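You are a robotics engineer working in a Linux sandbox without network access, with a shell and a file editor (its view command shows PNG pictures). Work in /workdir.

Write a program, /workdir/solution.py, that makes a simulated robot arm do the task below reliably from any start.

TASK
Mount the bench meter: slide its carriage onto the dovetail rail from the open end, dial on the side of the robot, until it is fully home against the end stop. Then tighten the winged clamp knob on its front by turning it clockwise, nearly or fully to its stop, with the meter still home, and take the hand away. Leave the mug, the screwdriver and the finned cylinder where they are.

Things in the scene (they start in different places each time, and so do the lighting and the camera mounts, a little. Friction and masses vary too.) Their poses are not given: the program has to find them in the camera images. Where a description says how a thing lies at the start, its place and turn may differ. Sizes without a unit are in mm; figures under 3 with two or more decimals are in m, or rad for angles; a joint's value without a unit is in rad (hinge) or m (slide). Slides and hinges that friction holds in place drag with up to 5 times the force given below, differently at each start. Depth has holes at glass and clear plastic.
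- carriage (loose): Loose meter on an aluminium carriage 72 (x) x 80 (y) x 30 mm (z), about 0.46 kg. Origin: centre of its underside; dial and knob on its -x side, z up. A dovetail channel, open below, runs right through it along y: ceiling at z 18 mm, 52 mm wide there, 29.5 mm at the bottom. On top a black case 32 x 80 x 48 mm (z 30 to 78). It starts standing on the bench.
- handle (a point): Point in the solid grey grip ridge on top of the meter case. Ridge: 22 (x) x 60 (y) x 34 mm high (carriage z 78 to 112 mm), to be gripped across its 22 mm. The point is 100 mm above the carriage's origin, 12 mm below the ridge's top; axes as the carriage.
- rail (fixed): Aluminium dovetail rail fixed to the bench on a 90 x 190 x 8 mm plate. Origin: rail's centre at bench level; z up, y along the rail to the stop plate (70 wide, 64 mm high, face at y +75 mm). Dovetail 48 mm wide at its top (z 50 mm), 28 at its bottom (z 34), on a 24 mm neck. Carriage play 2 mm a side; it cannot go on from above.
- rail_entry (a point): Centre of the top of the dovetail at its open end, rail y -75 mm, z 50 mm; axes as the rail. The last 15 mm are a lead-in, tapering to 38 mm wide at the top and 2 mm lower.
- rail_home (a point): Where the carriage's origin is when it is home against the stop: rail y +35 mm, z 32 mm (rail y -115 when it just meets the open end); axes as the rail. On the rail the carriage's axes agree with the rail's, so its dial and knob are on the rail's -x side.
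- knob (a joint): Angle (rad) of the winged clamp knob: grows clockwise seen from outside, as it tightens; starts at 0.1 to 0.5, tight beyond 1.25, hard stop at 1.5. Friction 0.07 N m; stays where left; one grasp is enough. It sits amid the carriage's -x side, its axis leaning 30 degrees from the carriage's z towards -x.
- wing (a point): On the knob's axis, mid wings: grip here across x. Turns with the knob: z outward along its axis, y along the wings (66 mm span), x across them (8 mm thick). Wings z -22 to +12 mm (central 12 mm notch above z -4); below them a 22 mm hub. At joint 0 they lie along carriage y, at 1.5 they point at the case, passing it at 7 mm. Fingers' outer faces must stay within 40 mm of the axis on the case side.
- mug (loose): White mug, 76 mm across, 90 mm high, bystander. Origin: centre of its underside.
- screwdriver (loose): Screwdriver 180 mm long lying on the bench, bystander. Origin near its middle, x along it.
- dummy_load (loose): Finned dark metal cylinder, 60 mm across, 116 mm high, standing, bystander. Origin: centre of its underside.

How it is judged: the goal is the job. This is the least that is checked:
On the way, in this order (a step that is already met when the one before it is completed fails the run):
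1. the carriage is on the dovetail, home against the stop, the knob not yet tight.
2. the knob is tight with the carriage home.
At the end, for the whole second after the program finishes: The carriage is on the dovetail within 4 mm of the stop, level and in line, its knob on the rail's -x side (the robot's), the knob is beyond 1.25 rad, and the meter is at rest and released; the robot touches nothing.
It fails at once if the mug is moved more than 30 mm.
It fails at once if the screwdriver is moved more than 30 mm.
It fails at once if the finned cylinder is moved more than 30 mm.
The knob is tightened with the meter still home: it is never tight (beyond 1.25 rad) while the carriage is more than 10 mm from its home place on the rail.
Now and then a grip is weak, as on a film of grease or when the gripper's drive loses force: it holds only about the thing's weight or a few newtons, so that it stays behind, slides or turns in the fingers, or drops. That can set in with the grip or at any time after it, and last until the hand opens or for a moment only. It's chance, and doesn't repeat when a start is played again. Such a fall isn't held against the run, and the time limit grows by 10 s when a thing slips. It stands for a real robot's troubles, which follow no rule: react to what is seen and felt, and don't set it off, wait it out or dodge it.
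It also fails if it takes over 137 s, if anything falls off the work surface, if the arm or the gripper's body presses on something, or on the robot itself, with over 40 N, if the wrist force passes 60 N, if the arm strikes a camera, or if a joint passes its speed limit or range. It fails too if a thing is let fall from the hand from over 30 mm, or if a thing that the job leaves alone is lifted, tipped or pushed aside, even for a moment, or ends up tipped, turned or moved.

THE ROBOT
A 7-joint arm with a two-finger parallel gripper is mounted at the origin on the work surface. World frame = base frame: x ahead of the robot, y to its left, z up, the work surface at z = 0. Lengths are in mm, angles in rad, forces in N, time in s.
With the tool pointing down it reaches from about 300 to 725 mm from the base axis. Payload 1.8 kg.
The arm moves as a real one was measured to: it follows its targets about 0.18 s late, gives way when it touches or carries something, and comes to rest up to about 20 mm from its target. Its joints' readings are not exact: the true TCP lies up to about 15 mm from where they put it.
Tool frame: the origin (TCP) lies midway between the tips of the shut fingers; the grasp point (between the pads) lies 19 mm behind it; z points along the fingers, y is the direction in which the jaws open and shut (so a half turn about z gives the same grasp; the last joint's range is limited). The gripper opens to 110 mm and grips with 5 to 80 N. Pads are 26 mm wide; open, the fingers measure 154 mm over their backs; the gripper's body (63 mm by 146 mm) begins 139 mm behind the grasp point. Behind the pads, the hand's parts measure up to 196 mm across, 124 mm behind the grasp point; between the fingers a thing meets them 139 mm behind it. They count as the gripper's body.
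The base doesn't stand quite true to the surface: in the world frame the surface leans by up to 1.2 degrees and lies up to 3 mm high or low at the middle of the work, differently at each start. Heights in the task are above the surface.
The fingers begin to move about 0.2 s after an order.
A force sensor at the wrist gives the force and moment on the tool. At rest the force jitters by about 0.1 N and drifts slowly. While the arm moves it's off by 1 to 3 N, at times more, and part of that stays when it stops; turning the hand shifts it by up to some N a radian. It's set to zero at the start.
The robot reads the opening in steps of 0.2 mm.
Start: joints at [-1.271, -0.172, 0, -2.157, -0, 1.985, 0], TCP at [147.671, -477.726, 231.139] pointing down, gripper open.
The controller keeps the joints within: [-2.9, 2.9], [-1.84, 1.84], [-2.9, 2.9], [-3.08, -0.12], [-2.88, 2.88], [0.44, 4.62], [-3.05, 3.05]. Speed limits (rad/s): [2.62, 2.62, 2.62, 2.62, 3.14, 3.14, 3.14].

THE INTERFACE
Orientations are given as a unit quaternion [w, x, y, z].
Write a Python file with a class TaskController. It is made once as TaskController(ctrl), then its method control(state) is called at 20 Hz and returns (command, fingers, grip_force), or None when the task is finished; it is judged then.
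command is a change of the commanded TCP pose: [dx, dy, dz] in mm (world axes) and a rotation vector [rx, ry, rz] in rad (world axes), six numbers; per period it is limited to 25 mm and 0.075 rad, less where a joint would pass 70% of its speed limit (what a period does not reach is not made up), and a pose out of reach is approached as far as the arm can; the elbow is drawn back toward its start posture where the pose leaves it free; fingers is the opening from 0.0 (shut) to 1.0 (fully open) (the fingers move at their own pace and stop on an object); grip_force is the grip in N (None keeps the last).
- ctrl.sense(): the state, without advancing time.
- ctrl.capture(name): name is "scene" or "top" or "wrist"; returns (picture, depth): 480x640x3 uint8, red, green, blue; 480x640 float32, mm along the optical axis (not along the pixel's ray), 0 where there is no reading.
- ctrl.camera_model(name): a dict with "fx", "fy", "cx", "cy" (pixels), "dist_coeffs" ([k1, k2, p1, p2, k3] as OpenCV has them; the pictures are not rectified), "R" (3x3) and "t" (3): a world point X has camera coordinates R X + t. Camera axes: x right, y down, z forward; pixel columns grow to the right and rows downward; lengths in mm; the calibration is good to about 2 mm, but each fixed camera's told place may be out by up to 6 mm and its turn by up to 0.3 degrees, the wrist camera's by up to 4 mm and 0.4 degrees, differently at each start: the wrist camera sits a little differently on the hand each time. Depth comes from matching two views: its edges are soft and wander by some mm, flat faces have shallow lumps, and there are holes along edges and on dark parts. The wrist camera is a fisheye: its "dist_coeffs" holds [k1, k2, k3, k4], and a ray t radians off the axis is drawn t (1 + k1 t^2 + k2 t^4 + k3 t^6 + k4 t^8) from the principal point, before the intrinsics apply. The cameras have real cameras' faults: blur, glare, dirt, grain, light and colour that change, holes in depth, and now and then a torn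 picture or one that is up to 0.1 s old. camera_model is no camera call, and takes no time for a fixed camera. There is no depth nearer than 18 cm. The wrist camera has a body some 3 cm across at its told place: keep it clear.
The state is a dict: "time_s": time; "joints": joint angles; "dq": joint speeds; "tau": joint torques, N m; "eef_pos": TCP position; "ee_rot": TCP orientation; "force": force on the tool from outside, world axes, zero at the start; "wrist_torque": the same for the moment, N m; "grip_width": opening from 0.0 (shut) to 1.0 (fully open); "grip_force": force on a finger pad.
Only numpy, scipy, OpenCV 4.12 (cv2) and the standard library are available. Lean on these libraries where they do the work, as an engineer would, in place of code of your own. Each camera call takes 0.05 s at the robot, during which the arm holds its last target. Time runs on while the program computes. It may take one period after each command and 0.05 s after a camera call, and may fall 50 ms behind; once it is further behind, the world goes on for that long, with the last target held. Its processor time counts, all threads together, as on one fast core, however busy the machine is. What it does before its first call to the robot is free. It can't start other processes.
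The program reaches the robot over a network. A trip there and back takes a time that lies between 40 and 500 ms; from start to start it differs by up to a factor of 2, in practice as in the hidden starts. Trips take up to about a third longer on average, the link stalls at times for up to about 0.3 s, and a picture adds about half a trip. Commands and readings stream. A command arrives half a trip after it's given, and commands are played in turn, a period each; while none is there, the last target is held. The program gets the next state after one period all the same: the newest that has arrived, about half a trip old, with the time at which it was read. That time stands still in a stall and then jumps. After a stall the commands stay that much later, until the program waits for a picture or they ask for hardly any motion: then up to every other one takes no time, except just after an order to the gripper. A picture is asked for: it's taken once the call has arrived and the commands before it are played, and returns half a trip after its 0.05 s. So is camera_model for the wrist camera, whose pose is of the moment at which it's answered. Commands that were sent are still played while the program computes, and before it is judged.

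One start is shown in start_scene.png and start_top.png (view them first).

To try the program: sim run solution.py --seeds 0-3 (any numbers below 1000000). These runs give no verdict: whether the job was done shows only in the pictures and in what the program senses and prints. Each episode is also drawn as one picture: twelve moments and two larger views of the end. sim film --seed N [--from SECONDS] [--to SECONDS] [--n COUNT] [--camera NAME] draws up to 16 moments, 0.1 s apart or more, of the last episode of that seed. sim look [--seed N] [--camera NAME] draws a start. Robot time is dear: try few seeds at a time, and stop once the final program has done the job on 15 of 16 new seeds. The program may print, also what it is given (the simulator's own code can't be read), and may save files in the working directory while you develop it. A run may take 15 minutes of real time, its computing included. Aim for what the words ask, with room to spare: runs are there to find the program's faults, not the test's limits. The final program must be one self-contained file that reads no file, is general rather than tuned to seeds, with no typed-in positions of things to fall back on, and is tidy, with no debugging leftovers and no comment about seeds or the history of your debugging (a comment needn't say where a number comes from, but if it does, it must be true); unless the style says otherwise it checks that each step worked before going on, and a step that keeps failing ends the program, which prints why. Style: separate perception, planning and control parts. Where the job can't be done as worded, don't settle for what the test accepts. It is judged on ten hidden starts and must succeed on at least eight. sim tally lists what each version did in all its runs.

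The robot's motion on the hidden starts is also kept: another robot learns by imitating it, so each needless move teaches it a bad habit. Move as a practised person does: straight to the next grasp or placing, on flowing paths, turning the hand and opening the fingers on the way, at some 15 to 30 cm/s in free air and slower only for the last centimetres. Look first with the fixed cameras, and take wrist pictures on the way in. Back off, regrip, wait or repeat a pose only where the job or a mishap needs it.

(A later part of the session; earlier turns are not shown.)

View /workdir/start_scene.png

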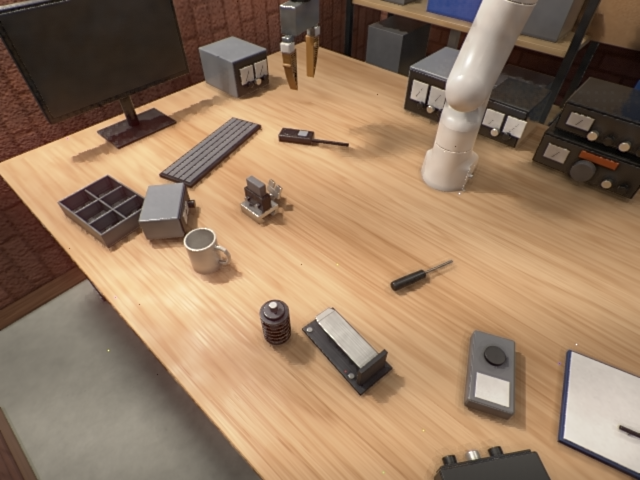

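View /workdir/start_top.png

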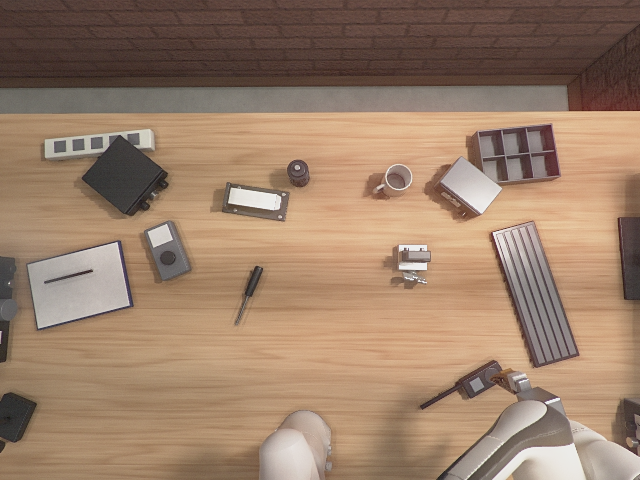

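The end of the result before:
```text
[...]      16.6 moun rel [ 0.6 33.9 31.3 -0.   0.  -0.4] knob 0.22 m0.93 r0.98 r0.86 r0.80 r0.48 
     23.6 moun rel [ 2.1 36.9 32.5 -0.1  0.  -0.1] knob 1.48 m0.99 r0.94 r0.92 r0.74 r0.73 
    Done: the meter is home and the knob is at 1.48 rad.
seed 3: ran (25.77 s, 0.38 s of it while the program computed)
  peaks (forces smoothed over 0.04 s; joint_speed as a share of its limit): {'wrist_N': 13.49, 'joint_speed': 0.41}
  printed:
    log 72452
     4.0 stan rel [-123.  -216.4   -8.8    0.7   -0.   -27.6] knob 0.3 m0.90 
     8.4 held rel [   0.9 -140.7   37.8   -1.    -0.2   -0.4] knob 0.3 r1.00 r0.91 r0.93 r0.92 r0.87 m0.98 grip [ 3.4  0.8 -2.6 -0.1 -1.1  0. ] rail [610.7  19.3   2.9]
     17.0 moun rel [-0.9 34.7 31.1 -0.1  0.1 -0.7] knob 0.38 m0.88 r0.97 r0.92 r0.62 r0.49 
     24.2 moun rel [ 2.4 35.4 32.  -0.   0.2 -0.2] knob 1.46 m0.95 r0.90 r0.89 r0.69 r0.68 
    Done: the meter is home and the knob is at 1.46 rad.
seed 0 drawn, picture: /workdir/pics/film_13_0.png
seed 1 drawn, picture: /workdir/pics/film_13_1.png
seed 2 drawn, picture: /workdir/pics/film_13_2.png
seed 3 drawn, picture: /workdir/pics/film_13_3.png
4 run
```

```bash
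cd /workdir; python3 dev/show.py 79308 4.8 21 3
```

View /workdir/pics/a.png

View /workdir/pics/film_13_2.png

```text
delay 0.5511333333333334 [0.52, 0.52, 0.52, 0.52, 0.52, 0.52, 0.52, 0.52, 0.52, 0.52]
4.93 nt/take_meter/move e  -5.3   8.5  30.0   0.7  -0.3  -0.7 |m -218.9 -474.2 -22.8  -0.1   0.1 -35.3 |F  -0.3  -0.3   5.2 |-0.02 60.0 0
5.08 nt/take_meter/hold e  -3.5   3.0  13.5   0.6  -0.1  -0.7 |m -218.9 -474.2 -22.8  -0.1   0.1 -35.3 |F  -0.6  -0.6   4.8 |-0.02 60.0 0
5.23 ke_meter/grip/hold e  -2.4   2.0   1.9   0.7   0.1  -0.6 |m -218.9 -474.2 -22.8  -0.1   0.1 -35.3 |F   0.1  -0.2   4.4 |-0.02 60.0 0
5.38 ke_meter/grip/hold e  -1.3   2.0  -3.0   0.7   0.1  -0.5 |m -218.9 -474.2 -22.8  -0.1   0.1 -35.3 |F  -0.2  -0.2   4.1 |-0.02 60.0 0
5.53 ke_meter/grip/hold e  -0.9   2.1  -3.4   0.5   0.1  -0.5 |m -218.9 -474.2 -22.8  -0.1   0.1 -35.3 |F  -0.1  -0.3   4.6 |-0.02 60.0 0
5.68 ke_meter/grip/hold e  -1.0   2.1  -3.5   0.4   0.2  -0.4 |m -218.9 -474.2 -22.8  -0.1   0.1 -35.3 |F  -0.1  -0.2   4.9 |-0.02 60.0 0
5.83 ke_meter/grip/hold e  -1.2   1.8  -3.6   0.4   0.3  -0.4 |m -218.9 -474.2 -22.8  -0.1   0.1 -35.3 |F  -0.1  -0.2   4.8 |-0.00 37.3 0
5.98 mount/carry/move   e  -1.2   1.2  -5.5   0.2   0.3  -0.4 |m -220.0 -472.1 -26.7   0.2   0.4 -35.7 |F  -0.2  -0.4   2.5 |-0.03 19.7 60
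6.13 mount/carry/move   e  -1.4   1.0 -14.5   0.2   0.4  -0.2 |m -220.4 -472.4 -26.7   0.1   0.5 -35.5 |F  -0.3  -0.1   4.0 |-0.00 19.7 38
6.28 mount/carry/move   e  -1.5   0.8 -28.9   0.1   0.4  -0.0 |m -220.6 -472.6 -26.7   0.0   0.5 -35.3 |F  -0.1   0.4   4.6 |-0.00 19.9 37
6.43 mount/carry/move   e  -2.2  -1.6 -42.4   0.0   0.4  -0.1 |m -220.8 -473.3 -26.2  -0.1   0.5 -35.2 |F   0.1   0.4   2.2 |-0.02 19.7 37
6.58 mount/carry/move   e  -5.3 -17.3 -45.8  -0.3   0.1  -1.4 |m -219.9 -476.2 -22.0  -0.4   0.2 -35.2 |F  -0.2   0.3   1.1 |-0.00 19.7 37
6.73 mount/carry/move   e -11.9 -46.0 -35.4  -0.6  -0.3  -3.9 |m -218.5 -479.9 -10.9  -0.6  -0.1 -35.4 |F  -0.6  -0.4   1.0 |-0.02 18.7 37
6.88 cover/release/hold e -17.7 -65.3 -18.0  -0.7  -0.4  -5.8 |m -218.0 -480.9  -0.2  -0.6  -0.2 -35.4 |F  -0.5  -0.2   1.5 |-0.01 5.2 0
7.03 cover/release/hold e -12.7 -61.6   1.8  -1.0  -1.0  -5.2 |m -218.0 -480.9  -0.2  -0.6  -0.2 -35.4 |F  -0.8  -0.9   5.0 |-0.01 0.5 0
7.18 cover/release/hold e  -4.8 -44.1  11.1  -1.1  -1.1  -3.4 |m -218.0 -480.9  -0.2  -0.6  -0.2 -35.4 |F  -1.0  -0.7   5.7 |-0.01 0.5 0
7.33 cover/release/hold e   6.2 -15.9  10.5  -0.9  -0.9  -0.7 |m -218.0 -480.9  -0.2  -0.6  -0.2 -35.4 |F  -0.4  -0.8   4.9 |-0.00 0.5 0
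7.48 cover/release/hold e   6.8   1.0   3.9  -0.5  -0.2   0.7 |m -218.0 -480.9  -0.2  -0.6  -0.2 -35.4 |F   0.8   0.9   5.2 |-0.02 23.1 0
7.63 recover/move       e   1.8   1.5  -2.7  -0.3   0.3   0.6 |m -218.0 -480.9  -0.2  -0.6  -0.2 -35.4 |F  -0.0   0.3   4.5 |0.01 57.7 0
7.78 recover/move       e  -0.5  -1.1 -15.2  -0.2   0.4   0.3 |m -218.0 -480.9  -0.2  -0.6  -0.2 -35.4 |F  -0.4  -0.5   4.8 |-0.01 60.0 0
7.93 recover/move       e  -1.3  -2.8 -33.7  -0.1   0.4   0.0 |m -218.0 -480.9  -0.2  -0.6  -0.2 -35.4 |F  -0.2  -0.4   4.9 |-0.01 60.0 0
8.08 recover/move       e  -2.0  -4.1 -47.6  -0.1   0.3  -0.2 |m -218.0 -480.9  -0.2  -0.6  -0.2 -35.4 |F  -0.1  -0.3   4.8 |-0.00 60.0 0
8.23 recover/move       e  -1.8  -5.0 -49.5  -0.1   0.2  -0.3 |m -218.0 -480.9  -0.2  -0.6  -0.2 -35.4 |F  -0.1  -0.2   4.2 |-0.01 60.0 0
8.38 recover/hold       e  -1.6  -4.5 -38.0  -0.1   0.1  -0.4 |m -218.0 -480.9  -0.2  -0.6  -0.2 -35.4 |F  -0.5  -0.1   4.0 |-0.02 60.0 0
8.53 recover/hold       e  -0.6  -3.1 -18.4  -0.2   0.0  -0.4 |m -218.0 -480.9  -0.2  -0.6  -0.2 -35.4 |F  -0.1  -0.1   4.5 |-0.01 60.0 0
9.82 nt/take_meter/move e  -0.1  -1.0  -0.5  -0.4  -0.2  -0.1 |m -208.3 -488.5 -25.0   3.1   0.9 -32.3 |F  -0.0  -0.2   4.8 |-0.02 60.0 0
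9.97 nt/take_meter/move e   0.4  11.0   4.9  -0.8  -0.3   0.3 |m -208.3 -488.5 -25.0   3.1   0.9 -32.3 |F  -0.1  -0.2   4.8 |-0.01 60.0 0
10.12 nt/take_meter/move e   1.6  37.5  16.6  -1.9  -0.6   1.2 |m -208.3 -488.5 -25.0   3.1   0.9 -32.3 |F  -0.1  -0.2   4.8 |-0.02 60.0 0
10.28 nt/take_meter/move e   2.7  64.0  28.2  -2.8  -0.8   2.1 |m -208.3 -488.5 -25.0   3.1   0.9 -32.3 |F  -0.1  -0.2   4.8 |-0.01 60.0 0
10.43 nt/take_meter/move e   1.5  73.2  31.6  -3.0  -0.9   2.3 |m -208.3 -488.5 -25.0   3.1   0.9 -32.3 |F   0.2   0.2   5.1 |-0.02 60.0 0
10.57 nt/take_meter/move e  -1.0  59.5  25.1  -2.4  -0.7   1.8 |m -208.3 -488.5 -25.0   3.1   0.9 -32.3 |F   0.2   0.7   5.0 |-0.02 60.0 0
10.72 ke_meter/look/hold e  -4.0  31.8  12.9  -1.4  -0.4   0.9 |m -208.3 -488.5 -25.0   3.1   0.9 -32.3 |F  -0.0   0.2   4.5 |-0.01 60.0 0
10.88 ke_meter/look/hold e  -6.6   5.3  -0.3  -0.6   0.0  -0.0 |m -208.3 -488.5 -25.0   3.1   0.9 -32.3 |F  -1.1  -0.4   4.6 |0.01 60.0 0
11.55 nt/take_meter/move e  -0.2  -4.2  -2.7   0.1   0.2   0.0 |m -213.4 -480.4 -22.4  -0.4   0.3 -34.7 |F  -0.3  -0.5   4.7 |-0.01 60.0 0
11.70 nt/take_meter/move e   2.8  -8.8   9.4   1.2   0.3   0.8 |m -213.4 -480.4 -22.4  -0.4   0.3 -34.7 |F  -0.2  -0.1   4.8 |-0.00 60.0 0
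11.85 nt/take_meter/move e   6.9 -14.8  27.1   2.8   0.6   1.8 |m -213.4 -480.4 -22.4  -0.4   0.3 -34.7 |F  -0.3  -0.1   4.8 |-0.02 60.0 0
12.00 nt/take_meter/move e   8.6 -16.7  40.0   3.4   0.7   2.2 |m -213.4 -480.4 -22.4  -0.4   0.3 -34.7 |F  -0.3  -0.3   4.8 |-0.00 60.0 0
12.15 nt/take_meter/move e   9.5 -13.9  46.5   3.3   0.6   2.2 |m -213.4 -480.4 -22.4  -0.4   0.3 -34.7 |F  -0.1  -0.6   5.1 |-0.02 60.0 0
12.30 nt/take_meter/move e  10.4  -8.6  38.5   2.2   0.0   1.5 |m -213.4 -480.4 -22.4  -0.4   0.3 -34.7 |F  -0.1  -0.3   5.7 |-0.01 60.0 0
12.45 nt/take_meter/move e   7.5  -0.9  21.0   1.2   0.0   0.9 |m -213.4 -480.4 -22.4  -0.4   0.3 -34.7 |F   0.2  -0.2   5.0 |-0.01 60.0 0
12.60 nt/take_meter/hold e   4.2   3.7   7.8   1.0   0.1   0.7 |m -213.4 -480.4 -22.4  -0.4   0.3 -34.7 |F  -0.1   0.7   4.9 |-0.01 60.0 0
12.75 ke_meter/grip/hold e   1.4   3.6   1.4   0.9   0.0   0.6 |m -213.4 -480.4 -22.4  -0.4   0.3 -34.7 |F  -0.4   0.2   4.9 |-0.01 60.0 0
12.90 ke_meter/grip/hold e   0.1   2.8  -0.8   0.8   0.0   0.5 |m -213.4 -480.4 -22.4  -0.4   0.3 -34.7 |F  -0.3  -0.1   4.8 |-0.01 60.0 0
13.05 ke_meter/grip/hold e   0.1   2.5  -0.9   0.8  -0.0   0.5 |m -213.4 -480.4 -22.4  -0.4   0.3 -34.7 |F  -0.2  -0.0   4.9 |-0.01 60.0 0
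13.20 ke_meter/grip/hold e   0.3   2.4  -0.9   0.8  -0.1   0.5 |m -213.4 -480.4 -22.4  -0.4   0.3 -34.7 |F  -0.3  -0.1   5.0 |-0.01 60.0 0
13.35 ke_meter/grip/hold e   0.3   2.3  -0.9   0.8  -0.1   0.5 |m -213.4 -480.4 -22.4  -0.4   0.3 -34.7 |F  -0.2  -0.0   5.0 |-0.01 37.3 0
13.50 mount/carry/move   e   0.4   2.1  -2.8   0.7  -0.1   0.5 |m -211.9 -477.5 -23.5   0.3   0.2 -34.2 |F   0.2  -0.3   4.5 |-0.02 18.9 60
13.65 mount/carry/move   e   0.5   2.1 -11.7   0.7  -0.1   0.5 |m -211.9 -477.5 -23.5   0.3   0.2 -34.2 |F   0.2  -0.0   4.9 |-0.01 19.7 34
13.80 mount/carry/move   e   0.5   2.1 -26.2   0.7  -0.1   0.5 |m -211.9 -477.5 -23.5   0.3   0.2 -34.2 |F   0.1   0.1   4.5 |0.01 19.9 32
13.95 mount/carry/move   e   0.0   0.1 -39.9   0.7  -0.2   0.3 |m -211.8 -477.7 -23.2   0.3   0.2 -34.2 |F  -0.2   0.5   2.9 |-0.01 19.9 32
14.10 mount/carry/move   e  -3.2 -14.6 -44.1   0.5  -0.4  -0.9 |m -210.9 -479.3 -19.9   0.1  -0.1 -34.2 |F  -0.4   0.4   1.6 |-0.02 19.7 32
14.25 mount/carry/move   e -10.3 -42.0 -34.3   0.2  -0.8  -3.3 |m -210.2 -481.2  -9.3  -0.1  -0.3 -34.2 |F  -0.3   0.1   1.8 |-0.01 18.7 32
14.40 cover/release/hold e -13.5 -51.9 -16.5   0.1  -0.8  -4.2 |m -210.4 -481.6  -4.2  -0.1  -0.4 -34.2 |F  -1.5   0.7   4.4 |-0.02 4.2 0
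14.55 cover/release/hold e  -9.3 -48.9   2.9  -0.3  -1.3  -3.8 |m -210.4 -481.6  -4.2  -0.1  -0.4 -34.2 |F  -0.9   0.0   5.0 |-0.02 0.5 0
14.70 cover/release/hold e  -1.9 -31.2  11.7  -0.2  -1.4  -2.1 |m -210.4 -481.6  -4.2  -0.1  -0.4 -34.2 |F  -0.8  -1.0   5.5 |-0.00 0.5 0
14.85 cover/release/hold e   7.0  -4.9   9.9   0.1  -1.1  -0.1 |m -210.4 -481.6  -4.2  -0.1  -0.4 -34.2 |F   0.5  -0.1   5.6 |-0.01 0.5 0
15.00 recover/move       e   4.9   6.5   2.9   0.4  -0.3   0.5 |m -210.4 -481.6  -4.2  -0.1  -0.4 -34.2 |F   0.6   0.9   5.2 |-0.01 42.3 0
15.15 recover/move       e   0.8   5.1  -4.7   0.4   0.1   0.3 |m -210.4 -481.6  -4.2  -0.1  -0.4 -34.2 |F  -0.2   0.0   4.6 |-0.01 59.2 0
15.30 recover/move       e  -0.7   2.8 -20.1   0.4   0.1   0.2 |m -210.4 -481.6  -4.2  -0.1  -0.4 -34.2 |F  -0.5  -0.2   4.4 |-0.02 60.0 0
15.45 recover/move       e  -1.4   1.5 -38.4   0.4   0.1   0.2 |m -210.4 -481.6  -4.2  -0.1  -0.4 -34.2 |F  -0.2  -0.0   4.7 |-0.01 60.0 0
15.60 recover/move       e  -2.0   0.2 -48.8   0.4   0.2   0.1 |m -210.4 -481.6  -4.2  -0.1  -0.4 -34.2 |F  -0.2  -0.1   4.6 |-0.01 60.0 0
15.75 recover/move       e  -1.3  -0.7 -46.8   0.3  -0.0   0.0 |m -210.4 -481.6  -4.2  -0.1  -0.4 -34.2 |F  -0.4   0.0   3.7 |-0.01 60.0 0
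15.90 recover/hold       e  -1.2  -1.2 -31.9   0.2   0.0  -0.0 |m -210.4 -481.6  -4.2  -0.1  -0.4 -34.2 |F  -0.2   0.1   3.5 |-0.02 60.0 0
16.05 recover/hold       e  -1.0  -1.8 -12.3   0.1  -0.1  -0.1 |m -210.4 -481.6  -4.2  -0.1  -0.4 -34.2 |F  -0.2  -0.6   4.7 |-0.02 60.0 0
16.72 nt/take_meter/move e  -0.4   2.5   1.7  -0.0  -0.3   0.2 |m -208.5 -485.7 -22.0  -0.2  -0.2 -34.2 |F  -0.4  -0.1   4.9 |-0.01 60.0 0
16.87 nt/take_meter/move e   3.3  21.7  13.0  -0.0  -0.0   1.6 |m -208.5 -485.7 -22.0  -0.2  -0.2 -34.2 |F  -0.4  -0.0   4.8 |-0.01 60.0 0
17.02 nt/take_meter/move e   8.0  45.7  27.3  -0.1   0.3   3.4 |m -208.5 -485.7 -22.0  -0.2  -0.2 -34.2 |F  -0.3  -0.1   4.8 |-0.02 60.0 0
17.17 nt/take_meter/move e   9.3  53.8  31.8  -0.1   0.4   4.0 |m -208.5 -485.7 -22.0  -0.2  -0.2 -34.2 |F  -0.3   0.1   4.8 |-0.02 60.0 0
17.32 ke_meter/look/hold e   6.1  47.9  27.6  -0.0   0.7   3.5 |m -208.5 -485.7 -22.0  -0.2  -0.2 -34.2 |F   0.2   0.6   4.8 |-0.01 60.0 0
17.47 ke_meter/look/hold e   1.9  25.6  15.6  -0.4   0.5   1.5 |m -208.5 -485.7 -22.0  -0.2  -0.2 -34.2 |F   0.2   0.2   4.7 |-0.00 60.0 0
18.13 nt/take_meter/move e  -3.3  -4.9  -3.6  -0.6   0.4  -0.4 |m -207.8 -484.2 -22.2   0.1  -0.3 -34.0 |F  -0.8  -0.7   3.9 |-0.01 60.0 0
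18.28 nt/take_meter/move e  -3.2  -4.8   1.7  -0.7   0.4  -0.4 |m -207.8 -484.2 -22.2   0.1  -0.3 -34.0 |F  -0.1  -0.2   4.8 |-0.02 60.0 0
18.43 nt/take_meter/move e  -3.1  -4.6  18.6  -0.8   0.4  -0.5 |m -207.8 -484.2 -22.2   0.1  -0.3 -34.0 |F  -0.1  -0.2   4.7 |-0.01 60.0 0
18.58 nt/take_meter/move e  -2.9  -4.3  36.2  -0.9   0.5  -0.6 |m -207.8 -484.2 -22.2   0.1  -0.3 -34.0 |F  -0.1  -0.3   4.7 |-0.00 60.0 0
18.73 nt/take_meter/move e  -2.3  -3.1  47.7  -0.8   0.4  -0.6 |m -207.8 -484.2 -22.2   0.1  -0.3 -34.0 |F  -0.1  -0.4   4.8 |-0.02 60.0 0
18.88 nt/take_meter/move e  -1.8  -1.4  51.5  -0.6   0.4  -0.6 |m -207.8 -484.2 -22.2   0.1  -0.3 -34.0 |F  -0.3  -0.2   5.8 |-0.01 60.0 0
19.03 nt/take_meter/move e  -0.8  -0.6  38.3  -0.5   0.3  -0.4 |m -207.8 -484.2 -22.2   0.1  -0.3 -34.0 |F  -0.3  -0.2   5.8 |-0.01 60.0 0
19.18 nt/take_meter/hold e  -0.9  -0.2  18.5  -0.4   0.5  -0.3 |m -207.8 -484.2 -22.2   0.1  -0.3 -34.0 |F  -0.5  -0.5   4.3 |-0.01 60.0 0
19.33 nt/take_meter/hold e  -0.8  -0.0   5.2  -0.3   0.6  -0.3 |m -207.8 -484.2 -22.2   0.1  -0.3 -34.0 |F  -0.0  -0.6   4.0 |-0.01 60.0 0
19.48 ke_meter/grip/hold e  -0.7  -0.0  -0.9  -0.3   0.6  -0.3 |m -207.8 -484.2 -22.2   0.1  -0.3 -34.0 |F  -0.1  -0.5   4.3 |-0.02 60.0 0
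19.63 ke_meter/grip/hold e  -0.6  -0.0  -2.0  -0.3   0.6  -0.2 |m -207.8 -484.2 -22.2   0.1  -0.3 -34.0 |F  -0.1  -0.4   4.4 |-0.01 60.0 0
19.78 ke_meter/grip/hold e  -0.5  -0.1  -2.0  -0.3   0.5  -0.2 |m -207.8 -484.2 -22.2   0.1  -0.3 -34.0 |F  -0.2  -0.3   4.8 |-0.01 60.0 0
19.93 ke_meter/grip/hold e  -0.6  -0.1  -2.0  -0.3   0.5  -0.3 |m -207.8 -484.2 -22.2   0.1  -0.3 -34.0 |F  -0.1  -0.3   4.8 |-0.01 53.3 0
20.08 mount/carry/move   e  -0.4  -0.3  -2.8  -0.3   0.5  -0.3 |m -209.1 -484.6 -24.5  -0.3   0.2 -34.3 |F   0.0  -0.5   4.3 |-0.02 18.9 60
20.23 mount/carry/move   e  -0.4  -0.3  -8.8  -0.3   0.5  -0.3 |m -209.0 -484.6 -24.5  -0.3   0.2 -34.3 |F   0.1  -0.3   4.6 |-0.02 18.9 60
20.38 mount/carry/move   e  -0.4  -0.3 -22.2  -0.3   0.5  -0.3 |m -209.0 -484.6 -24.5  -0.3   0.2 -34.3 |F   0.2  -0.2   4.4 |-0.01 18.9 60
20.53 mount/carry/move   e  -0.5  -0.9 -36.8  -0.3   0.4  -0.3 |m -208.9 -484.7 -24.3  -0.3   0.1 -34.3 |F   0.1  -0.2   3.2 |0.00 18.9 60
20.68 mount/carry/move   e  -2.8 -10.1 -46.0  -0.4   0.3  -1.1 |m -208.8 -485.3 -23.2  -0.3   0.1 -34.3 |F  -0.2  -0.1   0.5 |-0.02 18.9 60
20.83 mount/carry/move   e  -8.0 -34.9 -41.4  -0.6  -0.2  -3.2 |m -207.2 -487.7 -16.2  -0.5  -0.4 -34.3 |F  -0.2  -0.3  -0.0 |-0.02 18.9 60
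20.98 mount/carry/move   e -15.6 -64.1 -26.3  -0.7  -0.5  -5.7 |m -206.8 -489.0  -1.5  -0.6  -0.6 -34.3 |F  -0.4  -0.7  -0.1 |-0.01 18.9 60
```

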